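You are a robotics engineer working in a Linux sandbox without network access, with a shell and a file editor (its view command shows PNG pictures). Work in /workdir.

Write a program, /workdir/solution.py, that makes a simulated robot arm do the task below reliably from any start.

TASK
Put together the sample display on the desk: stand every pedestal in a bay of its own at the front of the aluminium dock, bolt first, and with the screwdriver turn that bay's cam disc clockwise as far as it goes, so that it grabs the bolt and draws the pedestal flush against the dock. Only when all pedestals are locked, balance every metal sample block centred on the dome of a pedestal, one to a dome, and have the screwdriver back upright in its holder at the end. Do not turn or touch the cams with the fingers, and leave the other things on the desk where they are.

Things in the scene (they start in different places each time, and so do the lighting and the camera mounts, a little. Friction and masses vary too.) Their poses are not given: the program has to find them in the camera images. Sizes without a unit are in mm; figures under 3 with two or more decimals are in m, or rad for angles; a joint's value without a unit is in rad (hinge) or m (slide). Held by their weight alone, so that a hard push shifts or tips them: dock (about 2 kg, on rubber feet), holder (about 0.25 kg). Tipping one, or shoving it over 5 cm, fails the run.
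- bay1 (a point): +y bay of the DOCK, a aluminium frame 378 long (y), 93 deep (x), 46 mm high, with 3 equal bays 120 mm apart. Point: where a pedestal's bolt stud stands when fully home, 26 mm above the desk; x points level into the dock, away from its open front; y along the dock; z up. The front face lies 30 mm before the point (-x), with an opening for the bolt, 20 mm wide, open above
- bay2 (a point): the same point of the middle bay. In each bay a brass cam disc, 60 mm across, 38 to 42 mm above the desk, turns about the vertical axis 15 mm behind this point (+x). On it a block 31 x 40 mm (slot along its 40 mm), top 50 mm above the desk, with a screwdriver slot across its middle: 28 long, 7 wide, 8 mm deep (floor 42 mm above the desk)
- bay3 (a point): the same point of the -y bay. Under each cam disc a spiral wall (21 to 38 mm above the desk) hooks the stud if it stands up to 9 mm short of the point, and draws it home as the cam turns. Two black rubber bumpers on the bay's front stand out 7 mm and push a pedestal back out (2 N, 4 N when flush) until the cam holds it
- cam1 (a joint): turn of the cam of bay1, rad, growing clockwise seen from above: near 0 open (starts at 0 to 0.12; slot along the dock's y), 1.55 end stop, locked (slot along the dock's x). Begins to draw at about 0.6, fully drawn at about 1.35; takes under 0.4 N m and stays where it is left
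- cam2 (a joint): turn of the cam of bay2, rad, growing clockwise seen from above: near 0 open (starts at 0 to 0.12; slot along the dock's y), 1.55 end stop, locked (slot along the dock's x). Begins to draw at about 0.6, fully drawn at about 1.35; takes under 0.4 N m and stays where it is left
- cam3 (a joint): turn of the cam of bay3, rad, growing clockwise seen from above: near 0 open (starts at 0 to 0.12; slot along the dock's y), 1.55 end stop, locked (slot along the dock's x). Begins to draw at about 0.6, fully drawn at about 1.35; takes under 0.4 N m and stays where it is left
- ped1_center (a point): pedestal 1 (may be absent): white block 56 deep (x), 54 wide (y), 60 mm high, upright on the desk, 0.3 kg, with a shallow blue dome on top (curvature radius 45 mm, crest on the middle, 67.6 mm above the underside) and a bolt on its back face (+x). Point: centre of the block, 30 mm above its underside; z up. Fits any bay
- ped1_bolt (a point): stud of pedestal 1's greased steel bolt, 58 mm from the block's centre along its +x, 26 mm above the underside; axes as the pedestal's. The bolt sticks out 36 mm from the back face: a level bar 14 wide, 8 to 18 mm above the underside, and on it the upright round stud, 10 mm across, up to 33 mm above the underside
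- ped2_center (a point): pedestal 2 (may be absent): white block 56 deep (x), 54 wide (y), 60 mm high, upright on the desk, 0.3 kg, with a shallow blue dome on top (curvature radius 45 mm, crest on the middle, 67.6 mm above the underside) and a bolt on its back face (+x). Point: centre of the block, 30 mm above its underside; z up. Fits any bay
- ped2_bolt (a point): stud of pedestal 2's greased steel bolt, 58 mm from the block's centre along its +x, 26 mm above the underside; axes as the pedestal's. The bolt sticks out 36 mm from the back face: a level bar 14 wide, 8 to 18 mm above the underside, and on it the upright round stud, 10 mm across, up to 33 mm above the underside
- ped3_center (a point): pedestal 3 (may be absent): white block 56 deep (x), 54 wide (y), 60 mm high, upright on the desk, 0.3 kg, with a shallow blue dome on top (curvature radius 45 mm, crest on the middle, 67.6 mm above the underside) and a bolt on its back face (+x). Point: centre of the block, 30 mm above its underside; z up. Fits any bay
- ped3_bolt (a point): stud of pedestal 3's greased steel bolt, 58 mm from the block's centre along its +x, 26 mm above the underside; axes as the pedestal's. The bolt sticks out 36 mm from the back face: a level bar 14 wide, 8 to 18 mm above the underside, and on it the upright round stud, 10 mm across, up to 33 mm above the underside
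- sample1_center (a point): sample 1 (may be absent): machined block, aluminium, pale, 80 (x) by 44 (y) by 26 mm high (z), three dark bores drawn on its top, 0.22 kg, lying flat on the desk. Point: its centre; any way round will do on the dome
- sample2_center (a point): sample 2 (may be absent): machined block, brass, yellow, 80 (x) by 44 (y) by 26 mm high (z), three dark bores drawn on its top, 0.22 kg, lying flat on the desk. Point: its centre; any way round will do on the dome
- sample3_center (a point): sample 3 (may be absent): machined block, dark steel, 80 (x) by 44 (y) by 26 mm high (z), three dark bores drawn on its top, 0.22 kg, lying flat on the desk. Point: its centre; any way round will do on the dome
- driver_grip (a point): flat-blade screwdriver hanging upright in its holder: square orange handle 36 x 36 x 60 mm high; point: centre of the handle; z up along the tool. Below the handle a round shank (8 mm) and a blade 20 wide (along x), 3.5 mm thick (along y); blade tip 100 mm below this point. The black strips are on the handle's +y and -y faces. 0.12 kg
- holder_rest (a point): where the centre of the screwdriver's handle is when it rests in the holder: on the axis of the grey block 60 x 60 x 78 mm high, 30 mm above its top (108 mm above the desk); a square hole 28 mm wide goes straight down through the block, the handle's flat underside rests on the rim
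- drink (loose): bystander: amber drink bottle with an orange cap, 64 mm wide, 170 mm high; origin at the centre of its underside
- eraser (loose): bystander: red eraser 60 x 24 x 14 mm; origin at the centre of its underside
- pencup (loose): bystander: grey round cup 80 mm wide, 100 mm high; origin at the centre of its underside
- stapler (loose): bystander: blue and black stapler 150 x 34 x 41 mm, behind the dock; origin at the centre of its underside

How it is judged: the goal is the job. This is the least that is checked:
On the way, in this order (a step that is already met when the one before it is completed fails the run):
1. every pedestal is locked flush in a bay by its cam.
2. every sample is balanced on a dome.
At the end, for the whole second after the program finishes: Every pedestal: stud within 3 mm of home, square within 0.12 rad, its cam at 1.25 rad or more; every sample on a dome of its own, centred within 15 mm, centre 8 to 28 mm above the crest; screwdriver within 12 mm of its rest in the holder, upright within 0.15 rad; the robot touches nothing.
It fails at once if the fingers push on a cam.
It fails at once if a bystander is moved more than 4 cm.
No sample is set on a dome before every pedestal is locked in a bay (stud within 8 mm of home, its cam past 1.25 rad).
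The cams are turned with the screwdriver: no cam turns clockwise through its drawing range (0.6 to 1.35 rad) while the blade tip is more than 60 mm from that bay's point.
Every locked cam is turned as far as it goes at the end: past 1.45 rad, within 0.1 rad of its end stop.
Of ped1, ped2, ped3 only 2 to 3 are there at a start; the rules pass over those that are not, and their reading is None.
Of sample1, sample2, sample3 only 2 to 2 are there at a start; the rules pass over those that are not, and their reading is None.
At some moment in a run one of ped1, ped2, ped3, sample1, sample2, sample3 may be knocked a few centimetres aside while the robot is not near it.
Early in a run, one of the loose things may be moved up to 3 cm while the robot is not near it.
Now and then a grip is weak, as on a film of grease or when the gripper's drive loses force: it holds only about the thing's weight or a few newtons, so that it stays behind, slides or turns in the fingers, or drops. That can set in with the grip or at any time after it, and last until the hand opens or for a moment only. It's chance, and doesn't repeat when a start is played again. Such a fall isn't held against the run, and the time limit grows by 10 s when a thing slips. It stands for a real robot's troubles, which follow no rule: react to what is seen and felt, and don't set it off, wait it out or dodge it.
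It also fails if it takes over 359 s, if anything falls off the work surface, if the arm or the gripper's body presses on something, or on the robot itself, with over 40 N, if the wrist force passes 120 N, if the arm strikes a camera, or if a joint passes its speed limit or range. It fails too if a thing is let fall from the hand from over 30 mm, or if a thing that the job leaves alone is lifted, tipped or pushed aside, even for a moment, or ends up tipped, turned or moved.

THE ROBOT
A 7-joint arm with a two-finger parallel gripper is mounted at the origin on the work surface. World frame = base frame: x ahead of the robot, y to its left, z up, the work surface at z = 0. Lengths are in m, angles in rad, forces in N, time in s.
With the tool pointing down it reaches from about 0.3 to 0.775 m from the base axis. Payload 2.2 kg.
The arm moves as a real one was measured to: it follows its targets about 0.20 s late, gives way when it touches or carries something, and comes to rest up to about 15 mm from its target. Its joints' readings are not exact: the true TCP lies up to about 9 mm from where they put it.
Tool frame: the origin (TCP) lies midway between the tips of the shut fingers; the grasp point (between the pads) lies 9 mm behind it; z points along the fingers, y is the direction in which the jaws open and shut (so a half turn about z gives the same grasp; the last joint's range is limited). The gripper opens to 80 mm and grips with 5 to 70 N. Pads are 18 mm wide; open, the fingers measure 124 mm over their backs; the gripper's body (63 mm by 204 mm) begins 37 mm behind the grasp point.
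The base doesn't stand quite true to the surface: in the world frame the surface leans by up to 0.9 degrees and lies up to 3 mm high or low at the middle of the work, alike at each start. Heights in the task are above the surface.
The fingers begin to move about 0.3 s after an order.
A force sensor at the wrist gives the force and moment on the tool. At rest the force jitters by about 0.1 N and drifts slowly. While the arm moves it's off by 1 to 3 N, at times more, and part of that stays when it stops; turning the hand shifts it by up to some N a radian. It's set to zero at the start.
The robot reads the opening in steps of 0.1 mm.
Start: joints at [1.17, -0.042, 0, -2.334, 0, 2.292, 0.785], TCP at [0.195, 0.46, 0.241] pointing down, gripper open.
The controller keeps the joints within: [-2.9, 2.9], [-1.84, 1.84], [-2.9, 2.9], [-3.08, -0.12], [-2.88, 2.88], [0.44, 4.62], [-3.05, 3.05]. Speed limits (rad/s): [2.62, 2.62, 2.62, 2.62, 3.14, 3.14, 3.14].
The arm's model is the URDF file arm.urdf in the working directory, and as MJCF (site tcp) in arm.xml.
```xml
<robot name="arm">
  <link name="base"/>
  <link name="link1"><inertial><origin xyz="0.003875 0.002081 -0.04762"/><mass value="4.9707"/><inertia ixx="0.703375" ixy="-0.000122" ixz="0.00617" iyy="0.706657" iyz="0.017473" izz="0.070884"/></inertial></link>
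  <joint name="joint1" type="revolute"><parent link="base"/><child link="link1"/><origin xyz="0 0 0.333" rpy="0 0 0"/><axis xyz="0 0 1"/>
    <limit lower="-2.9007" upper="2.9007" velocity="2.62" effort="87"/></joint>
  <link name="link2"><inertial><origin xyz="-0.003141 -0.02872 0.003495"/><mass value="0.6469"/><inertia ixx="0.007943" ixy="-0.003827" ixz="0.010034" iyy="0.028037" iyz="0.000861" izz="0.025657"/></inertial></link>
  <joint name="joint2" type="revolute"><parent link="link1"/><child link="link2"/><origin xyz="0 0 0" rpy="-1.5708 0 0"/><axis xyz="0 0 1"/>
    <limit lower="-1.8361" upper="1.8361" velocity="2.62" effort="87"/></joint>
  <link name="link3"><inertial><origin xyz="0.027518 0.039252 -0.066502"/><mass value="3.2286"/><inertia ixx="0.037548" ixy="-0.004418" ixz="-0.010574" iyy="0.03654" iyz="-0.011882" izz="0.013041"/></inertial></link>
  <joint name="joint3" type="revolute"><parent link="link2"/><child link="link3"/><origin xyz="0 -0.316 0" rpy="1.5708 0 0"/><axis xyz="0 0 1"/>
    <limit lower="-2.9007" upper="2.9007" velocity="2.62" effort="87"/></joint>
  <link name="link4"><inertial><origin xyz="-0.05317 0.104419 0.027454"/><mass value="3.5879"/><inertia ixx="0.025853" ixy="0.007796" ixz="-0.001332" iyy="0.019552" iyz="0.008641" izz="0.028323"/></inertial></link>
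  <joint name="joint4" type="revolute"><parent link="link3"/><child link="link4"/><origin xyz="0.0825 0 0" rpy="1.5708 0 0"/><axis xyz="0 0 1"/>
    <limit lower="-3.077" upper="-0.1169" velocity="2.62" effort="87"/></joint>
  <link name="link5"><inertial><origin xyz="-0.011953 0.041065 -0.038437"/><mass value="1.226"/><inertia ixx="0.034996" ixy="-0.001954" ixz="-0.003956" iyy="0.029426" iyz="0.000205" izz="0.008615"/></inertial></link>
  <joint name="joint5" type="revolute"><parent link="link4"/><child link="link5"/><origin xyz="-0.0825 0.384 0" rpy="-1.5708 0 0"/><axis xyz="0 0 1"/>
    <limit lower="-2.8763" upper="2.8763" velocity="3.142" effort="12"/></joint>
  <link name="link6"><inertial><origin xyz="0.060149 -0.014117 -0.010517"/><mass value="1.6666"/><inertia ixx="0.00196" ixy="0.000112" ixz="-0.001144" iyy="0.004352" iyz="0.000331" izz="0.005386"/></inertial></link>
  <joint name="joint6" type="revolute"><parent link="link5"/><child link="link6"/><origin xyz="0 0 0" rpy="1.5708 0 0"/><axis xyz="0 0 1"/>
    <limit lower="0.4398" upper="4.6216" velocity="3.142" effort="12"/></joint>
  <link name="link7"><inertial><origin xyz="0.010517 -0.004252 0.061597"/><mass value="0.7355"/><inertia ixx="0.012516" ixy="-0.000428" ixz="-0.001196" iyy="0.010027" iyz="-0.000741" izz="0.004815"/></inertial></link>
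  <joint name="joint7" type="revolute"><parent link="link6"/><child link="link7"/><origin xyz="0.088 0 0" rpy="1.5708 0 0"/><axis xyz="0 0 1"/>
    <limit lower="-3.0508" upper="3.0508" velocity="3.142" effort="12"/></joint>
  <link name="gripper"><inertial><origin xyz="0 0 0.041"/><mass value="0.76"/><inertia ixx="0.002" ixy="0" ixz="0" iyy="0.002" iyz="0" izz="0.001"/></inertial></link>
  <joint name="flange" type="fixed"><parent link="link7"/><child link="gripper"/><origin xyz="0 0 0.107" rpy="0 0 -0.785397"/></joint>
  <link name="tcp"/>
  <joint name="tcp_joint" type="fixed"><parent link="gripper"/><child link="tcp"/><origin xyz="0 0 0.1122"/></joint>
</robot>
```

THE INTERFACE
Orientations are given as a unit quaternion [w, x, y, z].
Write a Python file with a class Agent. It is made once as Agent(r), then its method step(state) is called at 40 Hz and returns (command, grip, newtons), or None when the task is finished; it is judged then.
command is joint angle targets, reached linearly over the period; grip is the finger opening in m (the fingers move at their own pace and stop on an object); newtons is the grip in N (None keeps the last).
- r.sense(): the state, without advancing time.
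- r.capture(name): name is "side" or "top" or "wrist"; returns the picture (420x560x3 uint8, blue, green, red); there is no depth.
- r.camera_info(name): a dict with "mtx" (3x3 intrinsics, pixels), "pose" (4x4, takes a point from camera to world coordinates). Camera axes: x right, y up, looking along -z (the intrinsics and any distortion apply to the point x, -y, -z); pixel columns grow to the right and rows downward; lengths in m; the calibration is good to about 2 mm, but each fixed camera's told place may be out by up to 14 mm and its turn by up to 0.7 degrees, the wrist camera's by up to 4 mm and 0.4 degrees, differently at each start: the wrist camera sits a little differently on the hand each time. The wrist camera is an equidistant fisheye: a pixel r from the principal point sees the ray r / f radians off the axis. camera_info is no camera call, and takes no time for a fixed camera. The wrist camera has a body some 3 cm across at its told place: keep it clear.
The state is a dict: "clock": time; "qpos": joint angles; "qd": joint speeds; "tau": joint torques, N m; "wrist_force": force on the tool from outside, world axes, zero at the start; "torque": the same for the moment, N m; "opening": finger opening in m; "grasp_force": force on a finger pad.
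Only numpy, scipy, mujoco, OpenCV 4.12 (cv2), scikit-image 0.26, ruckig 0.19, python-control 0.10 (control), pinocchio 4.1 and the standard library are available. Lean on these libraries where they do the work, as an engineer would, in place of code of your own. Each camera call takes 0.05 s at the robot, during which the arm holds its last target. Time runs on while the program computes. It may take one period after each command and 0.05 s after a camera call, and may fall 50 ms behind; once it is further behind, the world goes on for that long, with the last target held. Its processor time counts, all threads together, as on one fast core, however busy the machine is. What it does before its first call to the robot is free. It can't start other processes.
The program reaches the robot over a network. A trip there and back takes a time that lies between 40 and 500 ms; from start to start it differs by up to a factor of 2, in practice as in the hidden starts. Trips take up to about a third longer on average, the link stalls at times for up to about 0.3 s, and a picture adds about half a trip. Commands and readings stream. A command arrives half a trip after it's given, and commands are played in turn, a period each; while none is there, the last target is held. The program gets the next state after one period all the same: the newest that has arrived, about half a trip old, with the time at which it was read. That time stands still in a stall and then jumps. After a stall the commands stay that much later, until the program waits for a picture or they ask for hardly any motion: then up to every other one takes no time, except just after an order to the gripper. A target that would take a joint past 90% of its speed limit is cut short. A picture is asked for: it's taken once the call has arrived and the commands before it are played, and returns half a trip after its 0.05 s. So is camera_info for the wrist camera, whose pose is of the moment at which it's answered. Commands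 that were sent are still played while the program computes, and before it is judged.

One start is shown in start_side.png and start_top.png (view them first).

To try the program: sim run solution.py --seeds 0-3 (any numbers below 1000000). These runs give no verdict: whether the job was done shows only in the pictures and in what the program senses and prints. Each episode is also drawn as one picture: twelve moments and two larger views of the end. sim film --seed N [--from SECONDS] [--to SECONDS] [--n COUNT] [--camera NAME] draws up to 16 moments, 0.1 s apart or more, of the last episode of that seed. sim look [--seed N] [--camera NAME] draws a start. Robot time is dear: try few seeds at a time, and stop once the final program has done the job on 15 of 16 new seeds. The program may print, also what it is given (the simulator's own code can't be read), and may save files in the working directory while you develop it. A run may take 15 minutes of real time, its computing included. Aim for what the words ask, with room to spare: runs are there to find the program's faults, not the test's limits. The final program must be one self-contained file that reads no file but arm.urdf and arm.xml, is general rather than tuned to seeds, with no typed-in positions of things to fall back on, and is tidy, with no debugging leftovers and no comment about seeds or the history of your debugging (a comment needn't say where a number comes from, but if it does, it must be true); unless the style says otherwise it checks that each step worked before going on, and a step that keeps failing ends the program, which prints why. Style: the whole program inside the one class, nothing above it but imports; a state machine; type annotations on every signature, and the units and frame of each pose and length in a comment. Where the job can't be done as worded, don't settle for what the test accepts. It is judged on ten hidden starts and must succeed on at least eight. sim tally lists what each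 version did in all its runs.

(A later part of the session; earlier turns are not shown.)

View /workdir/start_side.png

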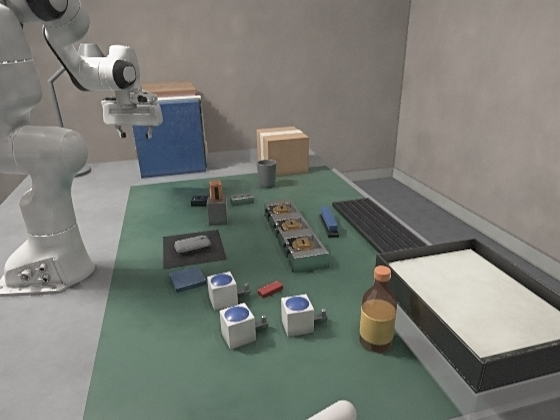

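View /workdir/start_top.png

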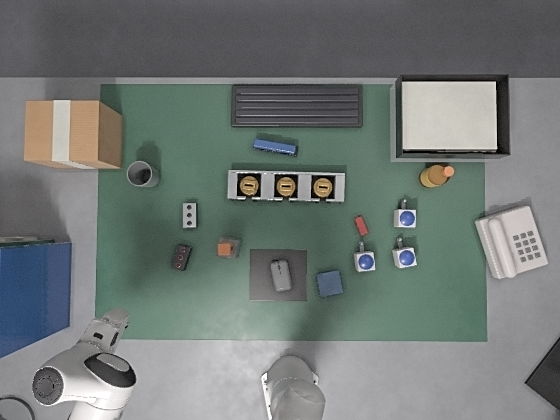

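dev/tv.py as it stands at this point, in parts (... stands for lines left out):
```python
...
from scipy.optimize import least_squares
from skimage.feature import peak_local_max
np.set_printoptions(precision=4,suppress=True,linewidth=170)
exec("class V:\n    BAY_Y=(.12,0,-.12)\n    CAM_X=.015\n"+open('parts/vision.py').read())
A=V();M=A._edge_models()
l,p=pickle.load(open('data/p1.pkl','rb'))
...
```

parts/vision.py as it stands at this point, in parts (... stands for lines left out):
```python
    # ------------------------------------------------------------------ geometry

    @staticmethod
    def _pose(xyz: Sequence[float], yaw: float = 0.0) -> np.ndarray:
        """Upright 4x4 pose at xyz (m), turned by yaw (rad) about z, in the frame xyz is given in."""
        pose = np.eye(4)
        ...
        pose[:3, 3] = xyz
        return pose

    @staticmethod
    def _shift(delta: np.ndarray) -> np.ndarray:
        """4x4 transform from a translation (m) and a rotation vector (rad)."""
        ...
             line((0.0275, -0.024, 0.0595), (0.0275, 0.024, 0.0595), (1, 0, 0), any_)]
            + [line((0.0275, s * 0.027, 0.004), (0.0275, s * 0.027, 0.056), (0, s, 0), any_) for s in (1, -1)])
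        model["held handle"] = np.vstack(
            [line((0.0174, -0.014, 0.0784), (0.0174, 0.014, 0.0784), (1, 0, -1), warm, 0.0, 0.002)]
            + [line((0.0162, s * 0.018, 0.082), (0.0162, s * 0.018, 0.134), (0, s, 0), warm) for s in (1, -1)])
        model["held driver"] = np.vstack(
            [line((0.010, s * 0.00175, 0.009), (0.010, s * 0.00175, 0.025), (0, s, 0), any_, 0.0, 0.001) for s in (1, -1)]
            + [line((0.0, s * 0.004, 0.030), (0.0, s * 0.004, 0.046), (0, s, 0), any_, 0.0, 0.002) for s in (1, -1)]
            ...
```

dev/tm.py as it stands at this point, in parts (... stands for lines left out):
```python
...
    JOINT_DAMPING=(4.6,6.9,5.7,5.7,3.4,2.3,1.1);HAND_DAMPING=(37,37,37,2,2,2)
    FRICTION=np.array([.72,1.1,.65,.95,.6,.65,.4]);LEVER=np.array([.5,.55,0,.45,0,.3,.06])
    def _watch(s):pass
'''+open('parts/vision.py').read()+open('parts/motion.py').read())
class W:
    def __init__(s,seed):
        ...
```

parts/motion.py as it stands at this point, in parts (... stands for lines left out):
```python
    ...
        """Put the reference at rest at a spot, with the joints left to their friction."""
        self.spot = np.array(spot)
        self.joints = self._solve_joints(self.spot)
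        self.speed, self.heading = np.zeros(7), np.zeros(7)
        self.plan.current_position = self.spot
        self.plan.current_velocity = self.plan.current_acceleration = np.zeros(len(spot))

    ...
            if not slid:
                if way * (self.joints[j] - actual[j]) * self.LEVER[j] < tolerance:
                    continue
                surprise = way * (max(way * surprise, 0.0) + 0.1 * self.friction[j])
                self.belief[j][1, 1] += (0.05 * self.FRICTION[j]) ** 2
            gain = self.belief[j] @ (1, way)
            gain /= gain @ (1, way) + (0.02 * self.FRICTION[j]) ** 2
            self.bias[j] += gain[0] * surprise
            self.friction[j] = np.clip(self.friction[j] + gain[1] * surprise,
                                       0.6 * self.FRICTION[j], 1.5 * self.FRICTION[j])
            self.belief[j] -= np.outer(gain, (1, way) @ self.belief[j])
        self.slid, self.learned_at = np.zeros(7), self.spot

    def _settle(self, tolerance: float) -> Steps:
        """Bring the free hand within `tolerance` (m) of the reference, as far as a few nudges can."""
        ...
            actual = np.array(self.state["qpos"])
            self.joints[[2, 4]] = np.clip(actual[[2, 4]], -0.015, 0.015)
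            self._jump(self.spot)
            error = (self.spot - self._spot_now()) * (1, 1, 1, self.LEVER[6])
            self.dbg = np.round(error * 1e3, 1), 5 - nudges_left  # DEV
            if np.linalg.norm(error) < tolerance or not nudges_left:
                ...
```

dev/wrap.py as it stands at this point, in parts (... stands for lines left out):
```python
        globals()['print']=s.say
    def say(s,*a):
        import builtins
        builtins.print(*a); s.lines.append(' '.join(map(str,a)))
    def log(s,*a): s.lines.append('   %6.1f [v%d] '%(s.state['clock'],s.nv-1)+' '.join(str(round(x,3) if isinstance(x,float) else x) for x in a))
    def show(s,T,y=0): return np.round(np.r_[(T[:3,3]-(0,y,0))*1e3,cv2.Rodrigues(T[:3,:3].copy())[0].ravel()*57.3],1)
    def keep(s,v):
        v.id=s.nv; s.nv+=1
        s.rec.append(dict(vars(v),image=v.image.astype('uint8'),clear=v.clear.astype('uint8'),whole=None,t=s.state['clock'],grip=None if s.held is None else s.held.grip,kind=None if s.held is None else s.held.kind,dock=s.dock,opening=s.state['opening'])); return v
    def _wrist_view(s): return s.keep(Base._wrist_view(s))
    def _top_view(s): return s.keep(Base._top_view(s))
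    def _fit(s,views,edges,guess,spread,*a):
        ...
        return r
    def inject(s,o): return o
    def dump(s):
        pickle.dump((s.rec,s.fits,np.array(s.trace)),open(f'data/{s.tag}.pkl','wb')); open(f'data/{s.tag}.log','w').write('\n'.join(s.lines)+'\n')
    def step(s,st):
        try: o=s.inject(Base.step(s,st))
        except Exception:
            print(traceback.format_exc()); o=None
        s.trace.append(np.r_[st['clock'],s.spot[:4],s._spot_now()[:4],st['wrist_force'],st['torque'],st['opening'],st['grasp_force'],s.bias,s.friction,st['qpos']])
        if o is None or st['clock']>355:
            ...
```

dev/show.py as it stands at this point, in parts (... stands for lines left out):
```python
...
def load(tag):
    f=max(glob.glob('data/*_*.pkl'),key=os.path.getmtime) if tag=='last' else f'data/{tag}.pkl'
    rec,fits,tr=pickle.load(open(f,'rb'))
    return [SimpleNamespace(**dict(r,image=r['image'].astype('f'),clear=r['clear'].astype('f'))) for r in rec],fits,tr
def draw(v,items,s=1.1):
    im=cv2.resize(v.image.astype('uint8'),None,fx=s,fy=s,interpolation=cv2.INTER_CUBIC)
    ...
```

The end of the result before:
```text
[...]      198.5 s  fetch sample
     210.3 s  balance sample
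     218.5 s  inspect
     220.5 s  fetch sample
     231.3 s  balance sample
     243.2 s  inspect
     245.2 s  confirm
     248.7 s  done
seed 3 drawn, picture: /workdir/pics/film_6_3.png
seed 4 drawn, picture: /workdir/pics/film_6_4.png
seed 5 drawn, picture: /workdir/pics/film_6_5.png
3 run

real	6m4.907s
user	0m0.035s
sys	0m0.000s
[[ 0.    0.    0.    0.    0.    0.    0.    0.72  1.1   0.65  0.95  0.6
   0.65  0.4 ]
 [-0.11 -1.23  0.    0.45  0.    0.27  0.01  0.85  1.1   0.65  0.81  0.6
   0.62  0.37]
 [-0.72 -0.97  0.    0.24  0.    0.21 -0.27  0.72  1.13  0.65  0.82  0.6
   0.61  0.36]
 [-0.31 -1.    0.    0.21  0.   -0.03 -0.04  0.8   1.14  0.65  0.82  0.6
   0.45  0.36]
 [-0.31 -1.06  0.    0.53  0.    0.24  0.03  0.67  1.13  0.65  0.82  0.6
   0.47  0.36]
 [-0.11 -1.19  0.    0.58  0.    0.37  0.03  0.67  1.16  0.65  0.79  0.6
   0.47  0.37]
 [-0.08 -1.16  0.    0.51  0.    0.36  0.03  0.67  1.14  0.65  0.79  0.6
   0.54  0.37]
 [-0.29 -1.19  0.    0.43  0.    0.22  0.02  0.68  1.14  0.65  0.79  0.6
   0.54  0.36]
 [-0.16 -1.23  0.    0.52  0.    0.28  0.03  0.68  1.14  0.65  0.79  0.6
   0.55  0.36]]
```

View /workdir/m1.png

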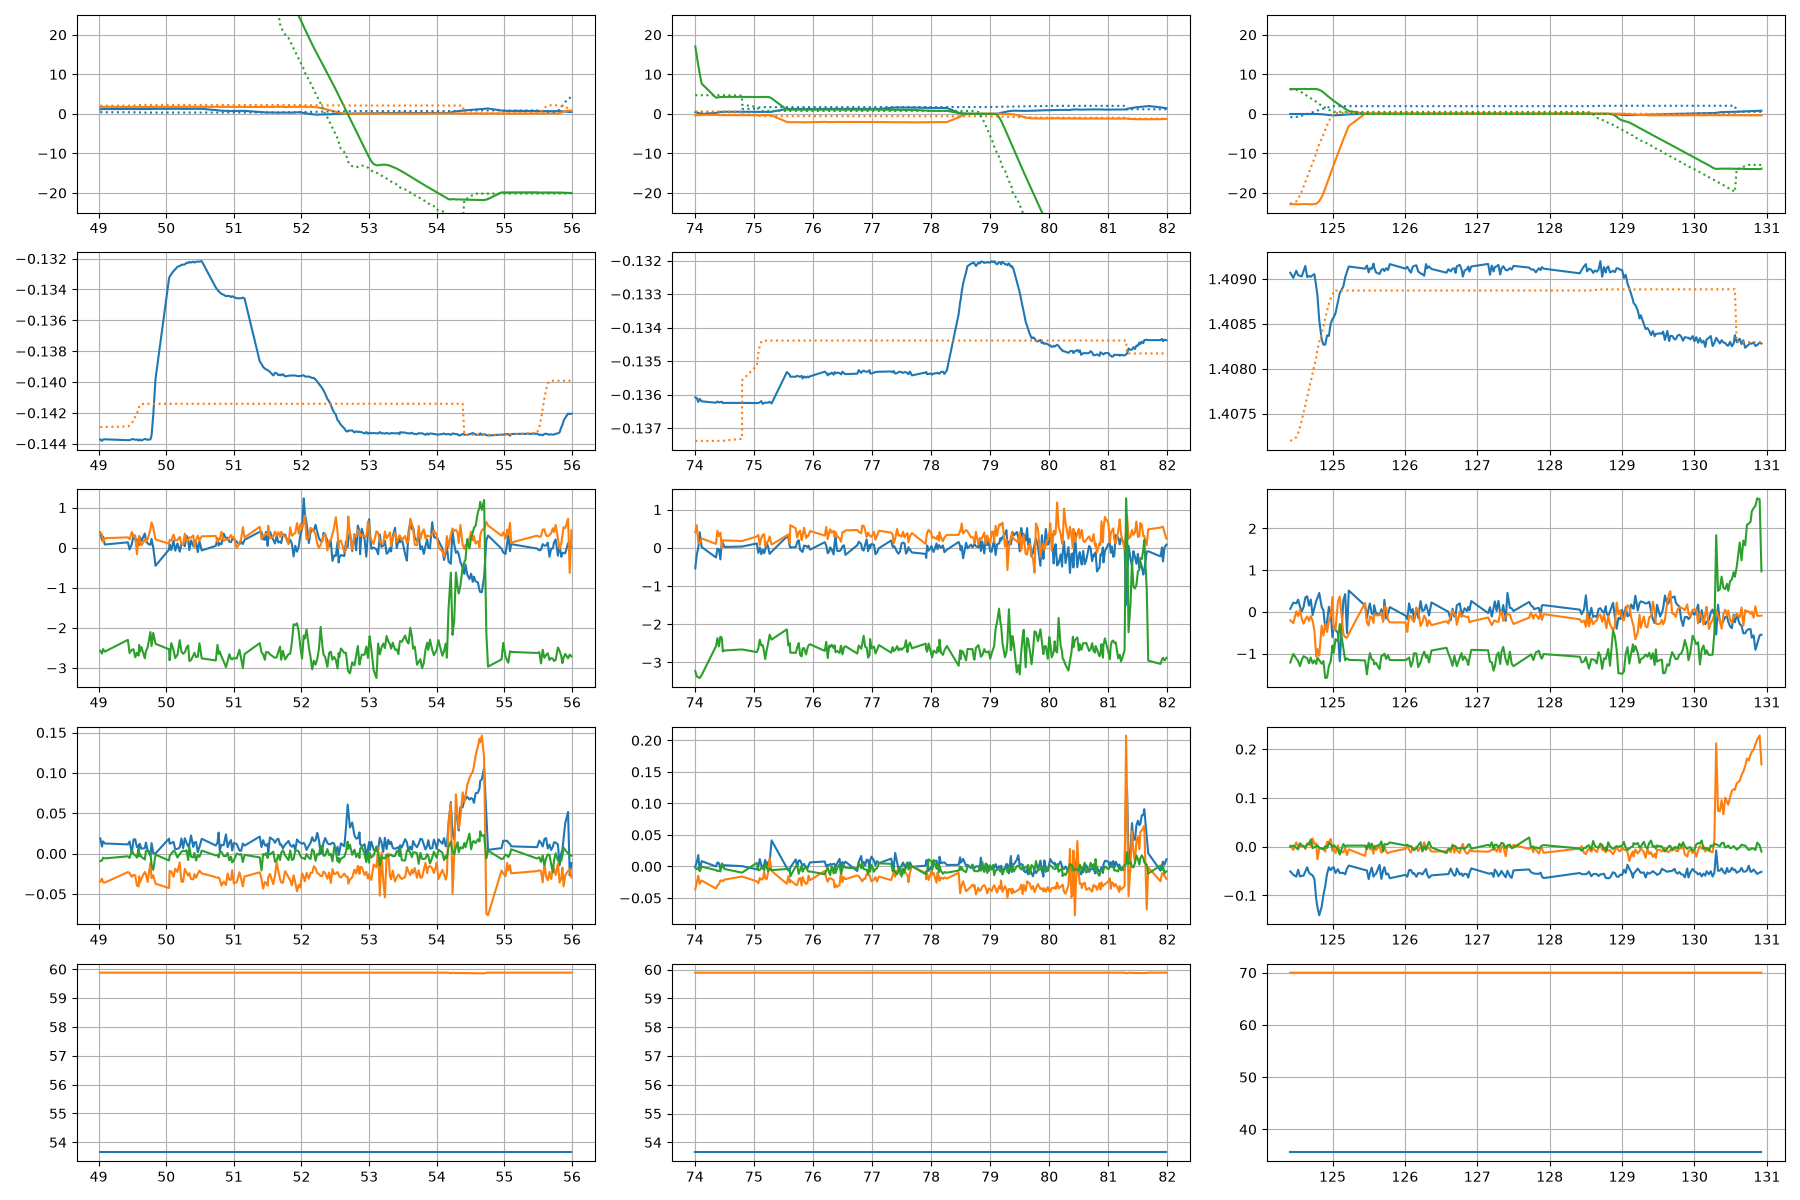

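```bash
cd /workdir; python - <<'E'
exec(open('dev/ed.py').read())
T='parts/task.py'
sub('parts/vision.py',[('''            [line((0.0174, -0.014, 0.0784), (0.0174, 0.014, 0.0784), (1, 0, -1), warm, 0.0, 0.002)]
            + [line((0.0162, s * 0.018, 0.082), (0.0162, s * 0.018, 0.134), (0, s, 0), warm) for s in (1, -1)])
''','''            [line((0.0177, -0.014, 0.079), (0.0177, 0.014, 0.079), (1, 0, -1), any_, 0.0, 0.0015),
             line((0.003, 0.0177, 0.137), (0.014, 0.0177, 0.137), (0, 1, 1), any_, 0.0, 0.001),
             line((0.0168, 0.0178, 0.084), (0.0168, 0.0178, 0.134), (0, 1, 0), any_),
             line((0.0160, -0.018, 0.084), (0.0160, -0.018, 0.134), (0, -1, 0), any_)])
''')])
sub('parts/motion.py',[("        self.speed, self.heading = np.zeros(7), np.zeros(7)\n","        self.speed, self.heading, self.slid = np.zeros(7), np.zeros(7), np.zeros(7)\n"),
("        self.slid, self.learned_at = np.zeros(7), self.spot\n","        self.learned_at = self.spot\n"),
("+ 0.1 * self.friction[j])","+ 0.15 * self.friction[j])"),
("self.belief[j][1, 1] += (0.05 * self.FRICTION[j]) ** 2","self.belief[j] += np.diag([0.06, 0.03]) ** 2 * self.FRICTION[j] ** 2"),
("0.6 * self.FRICTION[j], 1.5 * self.FRICTION[j]","0.7 * self.FRICTION[j], 1.4 * self.FRICTION[j]"),
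("* (1, 1, 1, self.LEVER[6])","* (1, 1, 0.5, self.LEVER[6])"),
])
sub('parts/head.py',[("[0.72, 1.1, 0.65, 0.95, 0.6, 0.65, 0.4]","[0.70, 1.13, 0.65, 0.80, 0.60, 0.61, 0.37]"),("0.15 * f","0.1 * f"),
("        self.slid = np.zeros(7)  # the way each joint last slid, and from where (rad)\n        self.slid_from = self.joints.copy()\n","        self.slid_from = self.joints.copy()  # rad: where each joint stood when it was last seen to slide\n"),
("        self.park =","        self.body_mask = self._mask_body()\n        self.park ="),
("pedestal=None, sample=None)","pedestal=None, sample=None, centred=False)"),
])
swap(T,'_wrist_view','''
    def _mask_body(self) -> np.ndarray:
        """Ones where the wrist camera sees past the gripper's body, zeros elsewhere."""
        flat = (np.dstack(np.meshgrid(np.arange(560), np.arange(420))) - self.wrist_mtx[:2, 2]) / self.wrist_mtx[0, 0]
        angle = np.linalg.norm(flat, axis=2, keepdims=True)
        rays = np.dstack([flat * (1, -1) * np.sinc(angle / np.pi), -np.cos(angle)]) @ self.mount[:3, :3].T
        rim = np.array([0.018, 0.0, 0.046]) - self.mount[:3, 3]  # m, hand axes: from the camera to the body's rim
        return (rays[..., 2] * rim[0] > rays[..., 0] * rim[2]).astype(np.float32)

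    def _wrist_view(self) -> SimpleNamespace:
        """A picture from the resting wrist camera, with its pose and the hand's (world), the gripper masked out."""
        image = self.robot.capture("wrist")
        self.state = self.robot.sense()
        hand = self._hand()
        view = SimpleNamespace(image=image.astype(np.float32), clear=self.body_mask, pose=hand @ self.mount,
                               hand=hand, mtx=self.wrist_mtx, fisheye=True)
        return self._hide(view, hand, self._finger_boxes(self.state["opening"]))
''')
sub(T,[("    @staticmethod\n    def _unmasked(view","    def _unmasked(self, view"),("view.whole","self.body_mask"),
("        self.mount = mount(x)\n","        self.mount = mount(x)\n        self.body_mask = self._mask_body()\n")])
swap(T,'_track_grip','''
    def _track_grip(self, view: SimpleNamespace) -> bool:
        """Measure how the load sits in the fingers; True if it has slipped since it was last seen."""
        held, view = self.held, self._unmasked(view)
        edges = self.edges[held.edges]

        def search(slides: Sequence[float], swings: Sequence[float]) -> tuple[np.ndarray, float]:
            """Best pose (world) of the load slid up the pads (m) and swung about them (rad), and its support."""
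            guesses = [view.hand @ self._pose(self.PADS) @ self._shift(np.r_[0, 0, 0, 0, swing, 0])
                       @ self._pose(np.subtract((0, 0, slide), self.PADS)) @ held.grip
                       for slide, swing in product(slides, swings)]
            return self._fit([view], edges, max(guesses, key=lambda guess: self._support(view, guess, edges)),
                             (3e-4, 5e-4, 0.003, 0.002, 0.02 if len(swings) > 1 else 0.002, 0.005))

        pose, support = search([0.0], [0.0])
        for swings, gain in (([0.0], 0.1), (np.arange(-0.30, 0.31, 0.03), 0.2)):
            if support < held.support - 0.15:
                other, other_support = search(np.arange(-0.030, 0.0081, 0.001), swings)
                self.log("rescan", self.show(np.linalg.inv(view.hand) @ other), other_support, support)  # DEV
                if other_support > support + gain:
                    pose, support = other, other_support
        grip = np.linalg.inv(view.hand) @ pose
        slip = np.linalg.norm(self._apply(grip, edges[:, :3]) - self._apply(held.grip, edges[:, :3]), axis=1).mean()
        self.log("grip", self.show(grip), support, slip * 1e3)  # DEV
        held.askew = support < min(0.4, held.support - 0.15) or abs(grip[0, 2]) > 0.08
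        if slip < 0.0025 and not held.askew:
            return False
        print(f"{self.state['clock']:6.1f} s  the {held.kind} has slipped in the fingers")
        held.grip, held.weak = grip, True
        return True
''')
swap(T,'_check_grip','''
    def _track_blade(self, view: SimpleNamespace) -> None:
        """Refine where the held screwdriver's blade is across the jaws, from the blade itself."""
        pose, support = self._fit([self._unmasked(view)], self.edges["held driver"], view.hand @ self.held.grip,
                                  (1e-4, 5e-4, 1e-4, 0.004, 1e-4, 1e-4), (3, 2))
        self.log("blade", self._apply(np.linalg.inv(view.hand) @ pose, self.TIP) * 1e3, support)  # DEV
        if support > 0.5:
            self.held.grip = np.linalg.inv(view.hand) @ pose
''')
swap(T,'_track_work','''
    def _track_work(self) -> SimpleNamespace:
        """Measure the load and the dock in one wrist picture; gives the view with the load masked out."""
        view = self._wrist_view()
        self._track_grip(view)
        self._require(not self.held.askew, f"the {self.held.kind} hangs askew")
        view = self._hide_load(view)
        self._track_dock(view)
        return view
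''')
swap(T,'_lift','''
    def _lift(self, height: float) -> Steps:
        """Raise the load by `height` (m) from its support; if it does not come along, grip it anew there."""
        base = self.spot + (0, 0, self.held.grip[2, 3] - self.held.first_grip[2, 3], 0)
        for _ in range(3):
            yield from self._move(self.spot + (0, 0, height, 0), 0.05)
            yield from self._rest()
            self._watch()
            if not self._track_grip(self._wrist_view()) and self.state["grasp_force"] > self.held.newtons / 2:
                return
            yield from self._regrip(base)
        raise RuntimeError(f"the {self.held.kind} keeps sliding in the fingers")

    def _regrip(self, base: np.ndarray) -> Steps:
        """Stand the load on its support, ease the fingers, and grip it afresh from the spot `base`."""
        held = self.held
        print(f"{self.state['clock']:6.1f} s  gripping the {held.kind} anew")
        yield from self._move(base, 0.015, until=lambda: self._push((0, 0, -1)) > 3.0)
        yield from self._release(held.width + 0.003)
        yield from self._move(base, 0.02)
        yield from self._rest()
        yield from self._close(held.kind, held.first_grip, held.taken_at)
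''')
swap(T,'_touch_down','''
    def _touch_down(self, aim: Callable[[], np.ndarray], slow: float, slack: float, what: str,
                    speed: float = 0.010, force: float = 2.0) -> Steps:
        """Go down until the load meets something, which must be within `slack` (m) of the spot that `aim` gives.

        The last `slow` (m) are taken at `speed` (m/s), and the contact is felt at `force` (N).
        """
        expected = aim()
        above = np.r_[expected[:2], min(expected[2] + slow, self.spot[2]), expected[3]]
        touched = yield from self._move(above, 0.035, blend=0.2, until=lambda: self._push((0, 0, -1)) > force + 1.5)
        if not touched:
            touched = yield from self._move(expected - (0, 0, slack + 0.012, 0), speed,
                                            until=lambda: self._push((0, 0, -1)) > force)
        self.log("touch", what, touched, (self.spot - expected) * 1e3, self._wrench())  # DEV
        if not touched or abs(self.spot[2] - expected[2]) > slack:  # a slip on the way down would explain it
            yield from self._rest()
            self._jump(self._spot_now())
            self._track_grip(self._wrist_view())
        miss = self.spot[2] - aim()[2]
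        self._require(abs(miss) < slack, f"the {self.held.kind} missed {what} by {miss * 1000:.0f} mm")
''')
swap(T,'_lock_cam','''
    def _lock_cam(self) -> State:
        """Put the blade in the slot of the next open cam that has a pedestal, and turn it to its stop."""
        todo = [bay for bay in self.bays if bay.pedestal is not None and not self._locked(bay)]
        if not todo:
            return "return driver"
        bay = todo[-1]

        def aim(height: float, cam: float, aside: float = 0.0) -> np.ndarray:
            """Spot with the blade along the slot at `cam` (rad), `aside` of it, the tip at `height` (m, dock frame)."""
            slot = self.dock @ self._pose((self.CAM_X, bay.y, height), np.pi / 2 - cam)
            return self._aim(self.TIP, slot @ self._pose((0, aside, 0)))

        def regrip(height: float, aside: float) -> Iterator[None]:
            self.held.grip = self.held.first_grip
            yield from self._regrip(aim(height, bay.cam, aside))

        def halted(torque: float) -> bool:
            """Whether the cam resists with `torque` (N m), or the handle is prising the fingers open."""
            return self._wrench()[5] > torque or self.state["opening"] > self.held.width + 0.004

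        # Beside the slot, the blade shows against plain brass and has something to stand on if it slips.
        yield from self._travel(aim(0.060, bay.cam, 0.008), 0.0)
        yield from self._settle(0.002)
        view = self._track_work()
        if self.held.weak:
            yield from regrip(0.050, 0.008)
            yield from self._lift(0.010)
            return "lock cam"
        self._track_blade(view)
        if self._fit([view], self.edges["top"], self.dock @ bay.pedestal, [0.001] * 3 + [0.005] * 3, (4, 2))[1] < 0.4:
            print(f"{self.state['clock']:6.1f} s  a pedestal has left its bay")
            bay.pedestal = None
            return "lock cam"
        yield from self._align(lambda: aim(0.055, bay.cam), 0.0006)
        yield from self._touch_down(lambda: aim(0.0415, bay.cam), 0.012, 0.004, "the floor of the slot")
        if self.held.weak:
            yield from regrip(0.042, 0.0)
        yield from self._move(self.spot + (0, 0, 0.001, 0), 0.02)
        yield from self._rest()
        height = 0.042 + self.spot[2] - aim(0.042, bay.cam)[2]  # m, dock frame: the tip just clear of the floor

        end = self.CAM_STOP + self.BLADE_PLAY
        for cam in np.linspace(bay.cam, end - 0.04, 6)[1:]:
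            if (yield from self._move(aim(height, cam), 0.02, turn=0.7, blend=0.3, until=lambda: halted(0.55))):
                break
        else:
            yield from self._move(aim(height, end + 0.22), 0.02, turn=0.12, until=lambda: halted(0.42))
        turned = np.pi / 2 + self._yaw(self.dock) - self._yaw(self._hand())
        at_stop = self._wrench()[5] > 0.35 and turned > end - 0.05
        self.log("turned", at_stop, turned, self._wrench())  # DEV
        bay.cam = self.CAM_STOP if at_stop else float(np.clip(turned - self.BLADE_PLAY - 0.1, bay.cam, 1.4))
        yield from self._move(aim(height, bay.cam), 0.02, turn=0.7)
        yield from self._rest()
        if self.held.weak:
            yield from regrip(0.042, 0.0)
        yield from self._lift(0.016)
        if not at_stop:
            yield from self._move(aim(0.062, bay.cam) - np.r_[0.022 * self._hand()[:3, 0], 0], 0.05)
            yield from self._rest()
            bay.cam = self._read_cam(self._track_work(), bay)
            self._require(self._locked(bay), f"the cam has only turned to {bay.cam:.2f} rad")
        return "lock cam"
''')
swap(T,'_recover','''
    def _recover(self) -> State:
        """Get the hand free, emptying it in a safe place if need be, and take stock."""
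        if self.held is not None and self.state["opening"] > self.held.width - 0.006:
            if self.held.kind == "driver":
                yield from self._move(self.spot + (0, 0, 0.015, 0), 0.03)
                return "return driver" if self.held.askew else "lock cam"
            yield from self._travel(self.held.taken_at + (0, 0, 0.030, 0), 0.08)
            yield from self._rest()
            yield from self._move(self.held.taken_at - (0, 0, 0.010, 0), 0.02,
                                  until=lambda: self._push((0, 0, -1)) > 5.0)
        yield from self._release(0.080)
        yield from self._move(self.spot + (0, 0, 0.060, 0), 0.1)
        return "survey"
''')
sub(T,[
('''    def _fetch_sample(self)''','''    def _centre_pedestal(self) -> State:
        """Slide a locked pedestal, which the cam's spiral has dragged aside, back to the middle of its bay."""
        bay = self._off_centre()[0]
        bay.centred = True
        aside = self._apply(bay.pedestal, self.STUD)[1] - bay.y  # m, dock frame
        way = -np.sign(aside) * self.dock[:3, 1]
        spot = self._dock_spot(self._apply(bay.pedestal, (0, 0, self.THINGS["pedestal"].height)))
        self.opening = 0.072
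        yield from self._travel(spot + (0, 0, 0.050, 0), 0.0)
        yield from self._settle(0.002)
        yield from self._descend(spot)
        self.newtons = 40.0
        yield from self._set_fingers(0.0)
        start = self._spot_now()
        self._jump(start)
        yield from self._move(start + np.r_[0.025 * way, 0], 0.008, until=lambda: (
            self._push(way) > 10.0 or (self._spot_now() - start)[:3] @ way > abs(aside) - 0.001))
        self.log("centre", aside * 1e3, (self._spot_now() - start) * 1e3, self._wrench())  # DEV
        yield from self._release(0.072)
        self.log("centred", (self._spot_now() - start) * 1e3)  # DEV
        return "centre pedestal" if self._off_centre() else "inspect"

    def _fetch_sample(self)'''),
('''"return driver": self._return_driver, "fetch sample": self._fetch_sample,
                  "balance sample": self._balance_sample, "confirm": self._confirm, "recover": self._recover}''','''"return driver": self._return_driver, "centre pedestal": self._centre_pedestal,
                  "fetch sample": self._fetch_sample, "balance sample": self._balance_sample,
                  "confirm": self._confirm, "recover": self._recover}'''),
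('''            return "fetch driver"
''','''            return "fetch driver"
        if self._off_centre():
            return "centre pedestal"
'''),
('''    def _wrench(self)''','''    def _off_centre(self) -> list[SimpleNamespace]:
        """The bays whose pedestal is locked with its stud over 1.5 mm aside and has not been centred yet."""
        return [bay for bay in self.bays if self._locked(bay) and bay.sample is None and not bay.centred
                and abs(self._apply(bay.pedestal, self.STUD)[1] - bay.y) > 0.0015]

    def _wrench(self)'''),
('''f"the {self.held.kind} slipped out")
''','''f"the {self.held.kind} slipped out")
            if self.state["grasp_force"] < self.held.newtons / 2 or self.state["opening"] > self.held.width + 0.003:
                self.held.weak = True
'''),
('''        yield from self._move(spot + (0, 0, 0.045, 0), 0.08, blend=0.15)
        bumped = yield from self._move(spot, 0.05, until=lambda: self._push((0, 0, -1)) > 6.0)
        self._require(not bumped, f"the fingers met something on their way down to the {kind}")
        yield from self._settle(0.0012)
''','''        yield from self._move(spot + (0, 0, 0.045, 0), 0.08, blend=0.15)
        yield from self._descend(spot)
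'''),
('''        yield from self._move(first, 0.04, until=lambda: self._push((0, 0, -1)) > 5.0)
        self._require(not bumped, "the fingers met something on their way down behind the sample")
'''.replace("        yield from self._move(first","        bumped = yield from self._move(first"),"        yield from self._descend(first)\n"),
('''    def _set_fingers(''','''    def _descend(self, spot: np.ndarray) -> Steps:
        """Take the empty hand down to a spot, stopping if the fingers meet anything."""
        bumped = yield from self._move(spot, 0.05, until=lambda: self._push((0, 0, -1)) > 6.0)
        self._require(not bumped, "the fingers met something on their way down")
        yield from self._settle(0.0012)

    def _set_fingers('''),
('''grip=grip, grip_at_first=grip,
                                    support=support)''','''grip=grip, first_grip=grip,
                                    support=support, weak=False, askew=False)'''),
("self._touch_down(aim(entry, 0.0), ","self._touch_down(lambda: aim(entry, 0.0), "),
("self._touch_down(aim(self.TIP[2]), ","self._touch_down(lambda: aim(self.TIP[2]), "),
("self._touch_down(aim(0.0), ","self._touch_down(lambda: aim(0.0), "),
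('''        def aim(short: float, height: float, aside: float = 0.0) -> np.ndarray:
            """Spot with the stud `short` of home and `aside` of it, the underside at `height` (m, dock frame)."""
            return self._aim(self.STUD, self.dock @ self._pose((-short, self.bay.y + aside, height)))
''','''        def aim(short: float, height: float) -> np.ndarray:
            """Spot with the stud `short` of home and the underside at `height` (m, dock frame)."""
            return self._aim(self.STUD, self.dock @ self._pose((-short, self.bay.y, height)))
'''),
("aim(0.005, 0.0, -0.002)","aim(0.0058, 0.0)"),("0.0084 if","0.0086 if"),
("        yield from self._lift(0.015)\n        return \"seat","        yield from self._lift(0.012)\n        return \"seat"),
("yield from self._lift(0.015)\n                return","yield from self._lift(0.010)\n                return"),
])
sub('parts/head.py',[("BLADE_PLAY = 0.18","BLADE_PLAY = 0.21")])
sub('dev/wrap.py',[("image=v.image.astype('uint8'),clear=v.clear.astype('uint8'),whole=None,","image=v.image.astype('uint8'),clear=np.packbits(v.clear>0),"),
("        pickle.dump((s.rec,s.fits,np.array(s.trace)),open(f'data/{s.tag}.pkl','wb')); open(f'data/{s.tag}.log','w').write('\\n'.join(s.lines)+'\\n')",
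"        open(f'data/{s.tag}.log','w').write('\\n'.join(s.lines)+'\\n')\n        for r in s.rec: r['image']=cv2.imencode('.png',r['image'])[1]\n        pickle.dump((s.rec,s.fits,np.array(s.trace)),open(f'data/{s.tag}.pkl','wb'))"),
("        builtins.print(*a); s.lines","        if not a[0].split('s  ')[-1].replace(' ','') in ('fetchpedestal','seatpedestal','inspect','fetchdriver','lockcam','returndriver','centrepedestal','fetchsample','balancesample','confirm','calibrate'): builtins.print(*a)\n        s.lines")])
sub('dev/show.py',[("    return [SimpleNamespace(","    for r in rec:\n        if r['image'].ndim==1: r['image']=cv2.imdecode(r['image'],1); r['clear']=np.unpackbits(r['clear']).reshape(420,560)\n    return [SimpleNamespace(")])
E
sh build.sh; cat > dev/tg.py <<'E'
import sys; sys.path.insert(0,'dev')
from show import *
np.set_printoptions(precision=1,suppress=True,linewidth=200)
A.log=lambda *a:None; A.state={'clock':0}; A.show=lambda T:0
import full; full.print=lambda *a:None
sh=lambda T: np.r_[T[:3,3]*1e3,T[0,2]*57.3]
for tag in sys.argv[1:]:
    V,F,T=load(tag);prev=None;print(tag)
    for i,v in enumerate(V):
        if not v.fisheye: continue
        if v.kind is None: prev=None;continue
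        A.mount=np.linalg.inv(v.hand)@v.pose;A.wrist_mtx=v.mtx;A.body_mask=A._mask_body();th=A.THINGS[v.kind]
        if prev is None:
            b=V[i-1] if V[i-1].opening<.06 else v; g=A._pose((v.grip[0,3],0,-th.height-.0003))
            p,s=A._fit([A._unmasked(b)],A.edges[th.edges],b.hand@g,(2e-4,.001,.004,.002,.002,.005),(10,6,3,2));prev=np.linalg.inv(b.hand)@p,s
            print(v.kind,'base',sh(prev[0]),round(s,2))
        o=''
        for sl,sw in ((0,0),(.005,0),(.014,0),(.006,.12),(0,-.06)):
            g=A._pose(A.PADS)@A._shift(np.r_[0,0,0,0,sw,0])@A._pose(np.subtract((0,0,sl),A.PADS))@prev[0]
            A.held=SimpleNamespace(**vars(th),kind=v.kind,grip=g,support=prev[1],weak=False);L=[];A.log=lambda *a:L.append(a)
            r=A._track_grip(v);o+=f' | {int(r)} {L[-1][2]:.2f} '+(f'{L[-1][3]:.1f}' if sl==sw==0 else str((sh(A.held.grip)-sh(prev[0]))[[0,2,3]]))
        print('  ',i,o)
E
for t in 074116_426 074116_444 073340_427; do python dev/tg.py $t > o_$t.txt & done; wait; cat o_0*.txt; rm o_0*.txt
```

```text
073340_427
pedestal base [ -0.3  -0.4 -30.4  -0.1] 0.78
   7  | 0 0.81 0.6 | 1 0.90 [-0.3  2.  -0. ] | 1 0.82 [-0.4 -0.5  0. ] | 1 0.91 [-0.4  1.2  0.4] | 0 0.77 [ 2.4  0.1 -3.4]
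   8  | 0 0.94 0.8 | 1 0.94 [-0.8  0.   0. ] | 1 0.94 [-0.9 -0.1 -0. ] | 1 0.92 [-1.1 -0.1  0.2] | 1 0.70 [ 2.1 -2.5 -3.5]
   9  | 0 0.96 0.6 | 1 0.79 [-0.5  1.3 -0. ] | 1 0.93 [-0.6  0.2  0. ] | 1 0.93 [-0.9  0.5  0.4] | 0 0.73 [ 2.4  0.1 -3.4]
pedestal base [  0.2  -0.2 -30.9  -0. ] 0.86
   14  | 0 0.83 0.1 | 1 0.90 [-0.3  2.5  0. ] | 1 0.84 [-0.1 -0.1  0. ] | 0 1.00 [-4.1  6.2  6.9] | 1 0.78 [ 2.5 -2.9 -3.4]
   15  | 0 0.82 0.8 | 1 0.79 [-0.6  2.1 -0. ] | 1 0.82 [-0.5 -0.6 -0. ] | 1 0.91 [-1.3  0.3  1. ] | 0 0.71 [ 2.4  0.1 -3.4]
   16  | 0 0.88 0.5 | 0 0.86 [0. 5. 0.] | 1 0.88 [-0.3 -0.4 -0. ] | 0 0.94 [-4.1  6.2  6.9] | 0 0.82 [ 2.4  0.1 -3.4]
pedestal base [  8.4  -0.3 -30.8  -0.1] 0.87
   23  | 0 0.89 0.7 | 1 0.94 [-0.5  0.5  0. ] | 1 0.89 [-0.4 -0.5  0. ] | 0 0.94 [-4.1  5.2  6.9] | 1 0.78 [ 2.2 -2.4 -3.4]
   24  | 0 0.82 1.1 | 1 0.86 [-0.7  0.4  0. ] | 1 0.87 [-0.7  0.  -0. ] | 1 0.87 [-1.2 -0.2  0.7] | 1 0.71 [ 2.2 -2.5 -3.5]
   25  | 0 0.84 0.7 | 1 0.91 [-0.5  0.5  0. ] | 1 0.84 [-0.4 -0.6  0. ] | 0 0.90 [-4.1  5.2  6.9] | 1 0.76 [ 2.4 -2.2 -3.4]
driver base [ -0.4  -0.5 -97.3  -0.2] 0.96
   32  | 0 1.00 0.9 | 1 0.98 [-0.3 -0.6 -0.1] | 1 1.00 [-0.3 -0.7 -0.1] | 1 0.84 [-11.9  -1.4   6.9] | 0 0.86 [ 6.4  0.2 -3.4]
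   33  | 0 0.98 0.9 | 1 0.98 [-0.2 -0.6 -0.1] | 1 0.98 [-0.3 -0.7 -0.1] | 1 0.96 [ 3.7  0.9 -2.1] | 0 0.96 [ 6.4  0.2 -3.4]
   34  | 0 1.00 1.2 | 1 1.00 [-0.3 -1.  -0.1] | 1 1.00 [-0.3 -1.1 -0.1] | 1 0.82 [-12.8  -3.1   6.9] | 0 1.00 [ 6.4  0.2 -3.4]
   35  | 0 0.87 0.4 | 1 0.83 [-0.2  0.2 -0.1] | 1 0.87 [-0.2  0.1 -0.1] | 1 0.85 [-12.2  -1.8   6.8] | 0 0.88 [ 6.4  0.2 -3.4]
   36  | 0 0.98 0.9 | 1 0.98 [-0.3 -0.7 -0.1] | 1 0.98 [-0.4 -0.8 -0.1] | 1 1.00 [ 3.7  0.8 -2.2] | 0 0.96 [ 6.4  0.2 -3.4]
   37  | 0 1.00 1.1 | 1 1.00 [-0.3 -1.  -0.1] | 1 1.00 [-0.3 -1.1 -0.1] | 1 0.85 [-12.5  -2.5   7. ] | 0 0.98 [ 6.4  0.2 -3.4]
   38  | 0 0.94 0.4 | 1 0.92 [-0.2  0.  -0.1] | 1 0.94 [-0.3 -0.1 -0.1] | 1 0.94 [ 0.4 -0.1 -0.5] | 0 0.86 [ 6.4  0.2 -3.4]
   39  | 0 0.96 0.6 | 1 0.96 [-0.3 -0.2 -0.1] | 1 0.96 [-0.4 -0.4 -0.1] | 1 0.82 [-12.   -1.4   6.9] | 0 0.84 [ 6.4  0.2 -3.4]
sample base [-0.  -0.4 -7.2 -0.1] 0.92
   45  | 0 0.91 0.4 | 1 0.94 [-0.   0.4 -0. ] | 1 0.91 [-0.3 -0.3 -0.1] | 1 0.98 [ 1.1  0.  -1.6] | 0 0.86 [ 1.   0.  -3.4]
   46  | 0 0.93 0.4 | 1 0.94 [-0.3 -0.1 -0.1] | 1 0.93 [-0.3 -0.2 -0.1] | 1 0.98 [ 1.1 -0.1 -1.7] | 0 0.86 [ 1.   0.  -3.4]
sample base [-0.3 -0.4 -6.5 -0.1] 0.95
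   53  | 0 0.98 0.5 | 1 0.85 [-0.1  0.5 -0. ] | 1 0.98 [-0.3 -0.4 -0.1] | 1 0.92 [ 0.9 -0.2 -1.6] | 0 0.87 [ 0.9  0.  -3.4]
   54  | 0 0.93 0.5 | 1 0.93 [-0.3 -0.4 -0.1] | 1 0.93 [-0.3 -0.4 -0.1] | 1 0.93 [ 1.  -0.3 -1.8] | 0 0.88 [ 0.9  0.  -3.4]
074116_426
pedestal base [ -0.2  -0.1 -31.8   0. ] 0.8
   8  | 0 0.82 0.2 | 0 0.88 [0. 5. 0.] | 1 0.89 [ 0.   2.7 -0. ] | 1 0.97 [-0.7  1.2  1.3] | 0 0.67 [ 2.4  0.1 -3.4]
   9  | 0 0.86 0.2 | 0 0.81 [0. 5. 0.] | 1 0.81 [ 0.  3. -0.] | 1 0.98 [-0.8  1.3  1.4] | 1 0.72 [ 2.5 -3.2 -3.4]
   10  | 0 0.84 0.3 | 0 0.88 [0. 5. 0.] | 1 0.88 [ 0.  3. -0.] | 1 0.74 [-3.5  7.6  6.9] | 0 0.73 [ 2.4  0.1 -3.4]
pedestal base [  0.2  -0.3 -31.9  -0. ] 0.82
   16  | 0 0.82 0.3 | 1 0.92 [-0.2  2.   0. ] | 1 0.82 [-0.2 -0.2  0. ] | 1 0.74 [-3.8  7.5  6.8] | 1 0.76 [ 2.5 -3.  -3.4]
   17  | 0 0.80 0.6 | 0 0.83 [0. 5. 0.] | 1 0.83 [-0.1  2.8 -0. ] | 1 0.92 [-0.9  0.8  1.2] | 1 0.72 [ 2.4 -3.3 -3.4]
   18  | 0 0.88 0.3 | 0 0.90 [0. 5. 0.] | 1 0.89 [-0.1  2.8 -0. ] | 1 0.74 [-3.5  7.5  6.9] | 0 0.73 [ 2.5  0.1 -3.4]
pedestal base [ -0.3  -0.2 -32.2  -0. ] 0.84
   24  | 0 0.79 0.3 | 0 0.79 [0. 5. 0.] | 1 0.79 [-0.1  2.9 -0. ] | 1 0.94 [-0.9  1.3  1.4] | 1 0.79 [ 2.5 -3.1 -3.4]
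   25  | 0 0.79 0.6 | 0 0.76 [0. 5. 0.] | 1 0.79 [-0.2 -0.5  0. ] | 1 0.88 [-1.   1.2  1.5] | 1 0.70 [ 2.6 -3.2 -3.4]
   26  | 0 0.79 0.3 | 0 0.87 [0. 5. 0.] | 1 0.87 [-0.1  2.9  0. ] | 0 0.92 [-4.2  6.3  6.9] | 0 0.71 [ 2.5  0.1 -3.4]
driver base [ -0.2  -0.4 -97.9  -0.1] 0.94
   33  | 0 1.00 1.2 | 1 1.00 [-0.2 -1.1 -0. ] | 1 1.00 [-0.2 -1.2 -0. ] | 1 0.80 [-12.   -3.    6.8] | 0 0.98 [ 6.4  0.2 -3.4]
   34  | 0 1.00 1.4 | 1 1.00 [-0.2 -1.3 -0.1] | 1 1.00 [-0.2 -1.4 -0.1] | 1 0.87 [-11.6  -1.7   6.9] | 0 0.96 [ 6.4  0.2 -3.4]
   35  | 0 1.00 0.8 | 1 1.00 [-0.1 -0.7 -0. ] | 1 1.00 [-0.1 -0.8 -0. ] | 1 0.80 [-11.8  -1.8   6.9] | 0 0.96 [ 6.4  0.2 -3.4]
   36  | 0 1.00 0.7 | 1 1.00 [-0.1 -0.6 -0. ] | 1 1.00 [-0.1 -0.8 -0. ] | 1 1.00 [ 3.6  1.2 -1.8] | 0 0.96 [ 6.4  0.2 -3.4]
   37  | 0 1.00 0.7 | 1 1.00 [-0.1 -0.6 -0. ] | 1 1.00 [-0.1 -0.7 -0. ] | 1 0.85 [-11.7  -1.5   6.9] | 0 0.96 [ 6.4  0.2 -3.4]
   38  | 0 1.00 0.7 | 1 1.00 [-0.1 -0.6 -0. ] | 1 1.00 [-0.1 -0.8 -0. ] | 1 1.00 [ 3.6  1.2 -1.8] | 0 0.96 [ 6.4  0.2 -3.4]
074116_444
pedestal base [ -0.8  -0.2 -31.4  -0. ] 0.88
   8  | 0 0.89 1.1 | 1 0.89 [-0.4 -1.   0. ] | 1 0.89 [-0.4 -1.   0. ] | 1 0.93 [-0.3 -0.3  0.6] | 1 0.81 [ 2.4 -4.2 -3.5]
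   9  | 0 0.96 0.7 | 1 0.81 [-0.   1.4  0. ] | 1 0.84 [-0. -1.  0.] | 1 0.90 [-0.   0.7  0.4] | 1 0.92 [-0.8  0.1  1.2]
   10  | 0 0.90 0.9 | 1 0.91 [ 0.   1.5 -0. ] | 1 0.90 [-0.1 -0.9  0.1] | 1 0.96 [-0.1  0.8  0.6] | 0 0.76 [ 2.4  0.  -3.4]
pedestal base [ -0.   -0.2 -31.    0. ] 0.81
   16  | 0 0.74 1.7 | 1 0.69 [-0.3  1.1 -0. ] | 1 0.74 [-0.4 -1.6  0. ] | 1 0.89 [-1.1 -0.2  1.3] | 1 0.76 [ 2.2 -4.4 -3.4]
   17  | 0 0.69 0.2 | 1 0.78 [-0. -1.  0.] | 1 0.78 [-0. -1.  0.] | 1 0.61 [-3.7  6.7  6.9] | 1 0.59 [ 2.6 -2.7 -3.4]
   18  | 0 0.88 0.3 | 1 0.84 [-0.1  1.5  0.1] | 1 0.88 [-0.3 -0.2  0. ] | 1 0.91 [-0.8  0.7  1.4] | 1 0.89 [-1.1  0.2  1.3]
pedestal base [  0.   -0.1 -31.5   0. ] 0.87
   24  | 0 0.93 0.2 | 1 0.80 [-0.   1.3  0. ] | 1 0.93 [-0.2 -0.1  0.1] | 1 0.98 [-0.8  0.   1.2] | 0 0.73 [ 2.4  0.1 -3.4]
   25  | 0 0.90 0.1 | 1 0.86 [0.2 1.7 0.1] | 1 0.90 [-0.   0.2  0.1] | 1 0.93 [-0.6  0.4  1.2] | 1 0.94 [-0.7  0.3  1.3]
   26  | 0 0.90 0.3 | 1 0.86 [-0.   1.4  0. ] | 1 0.90 [-0.2 -0.1  0.1] | 1 0.96 [-0.4  1.1  1. ] | 0 0.72 [ 2.4  0.1 -3.4]
driver base [ -0.2  -0.3 -99.4  -0.1] 0.95
   33  | 1 1.00 3.5 | 1 1.00 [-0.2 -3.5 -0. ] | 1 1.00 [-0.2 -3.6 -0. ] | 1 0.80 [-12.2  -5.7   6.9] | 0 0.85 [ 6.5  0.2 -3.4]
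driver base [ -0.1  -0.2 -98.8   0. ] 0.95
   35  | 0 0.98 0.1 | 1 0.98 [0.  0.1 0. ] | 1 0.98 [0. 0. 0.] | 1 1.00 [-2.4 -0.1  1.4] | 0 0.92 [ 6.5  0.2 -3.4]
   36  | 0 1.00 0.2 | 1 0.98 [0.1 0.2 0. ] | 1 1.00 [0.  0.1 0. ] | 1 0.96 [ 3.6  2.5 -1.5] | 0 0.88 [ 6.5  0.2 -3.4]
   37  | 0 0.91 0.2 | 1 0.93 [-0. -0. -0.] | 1 0.91 [-0.  -0.1 -0. ] | 1 0.72 [-12.2  -2.5   6.8] | 0 0.78 [ 6.5  0.2 -3.4]
   38  | 0 0.93 0.7 | 1 0.94 [0.  0.6 0. ] | 1 0.93 [ 0.   0.5 -0. ] | 1 0.75 [-12.3  -2.1   6.8] | 0 0.82 [ 6.5  0.2 -3.4]
   39  | 0 0.98 0.2 | 1 0.96 [0.  0.2 0. ] | 1 0.98 [0.  0.1 0. ] | 1 0.95 [-2.6 -0.1  1.5] | 0 0.86 [ 6.5  0.2 -3.4]
   40  | 0 0.89 0.5 | 1 0.88 [ 0.  -0.5  0. ] | 1 0.89 [ 0.  -0.5  0. ] | 1 0.79 [-12.   -2.3   6.9] | 0 0.84 [ 6.5  0.2 -3.4]
   41  | 0 0.93 0.6 | 1 0.95 [-0.3 -0.3 -0. ] | 1 0.93 [-0.3 -0.4 -0.1] | 1 0.79 [-12.1  -1.8   6.8] | 0 0.94 [ 6.5  0.2 -3.4]
   42  | 0 0.96 0.2 | 1 0.96 [0.1 0.2 0. ] | 1 0.96 [0.  0.1 0. ] | 1 0.79 [-12.   -1.9   6.9] | 0 0.88 [ 6.5  0.2 -3.4]
   43  | 0 0.95 0.3 | 1 0.95 [ 0.1 -0.2  0.1] | 1 0.95 [ 0.1 -0.3  0. ] | 1 0.91 [-2.5 -0.3  1.5] | 0 0.84 [ 6.5  0.2 -3.4]
   44  | 0 0.96 0.2 | 1 0.96 [0.1 0.7 0. ] | 1 0.96 [-0.1  0.2  0. ] | 1 0.75 [-12.1  -1.8   6.9] | 0 0.90 [ 6.5  0.2 -3.4]
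   45  | 0 1.00 0.1 | 1 1.00 [0.  0.1 0. ] | 1 1.00 [-0.   0.1  0. ] | 1 0.82 [-11.9  -1.7   6.9] | 0 0.94 [ 6.5  0.2 -3.4]
sample base [ 0.2 -0.3 -7.5  0.1] 0.96
   52  | 0 0.94 0.5 | 1 0.97 [0.3 0.4 0. ] | 1 0.94 [0.3 0.4 0. ] | 1 0.94 [ 1.2  0.7 -0.8] | 0 0.97 [ 1.   0.  -3.4]
   53  | 0 0.88 1.0 | 1 0.87 [-0.6 -0.5 -0.1] | 1 0.88 [-0.6 -0.6 -0.1] | 1 0.63 [-3.   2.8  6.7] | 0 0.76 [ 1.   0.  -3.4]
sample base [-0.3  0.5 -9.1 -0. ] 0.8
   59  | 0 0.79 0.1 | 1 0.83 [-0.8  1.3 -0.1] | 1 0.79 [-0.  -0.1 -0. ] | 1 0.71 [-2.7  4.7  6.8] | 0 0.77 [ 1.1  0.  -3.4]
   60  | 0 0.72 0.5 | 1 0.83 [-0.8  1.2 -0.1] | 1 0.72 [-0.5  0.1 -0.1] | 1 0.56 [-2.5  5.3  6.8] | 0 0.74 [ 1.1  0.  -3.4]
```

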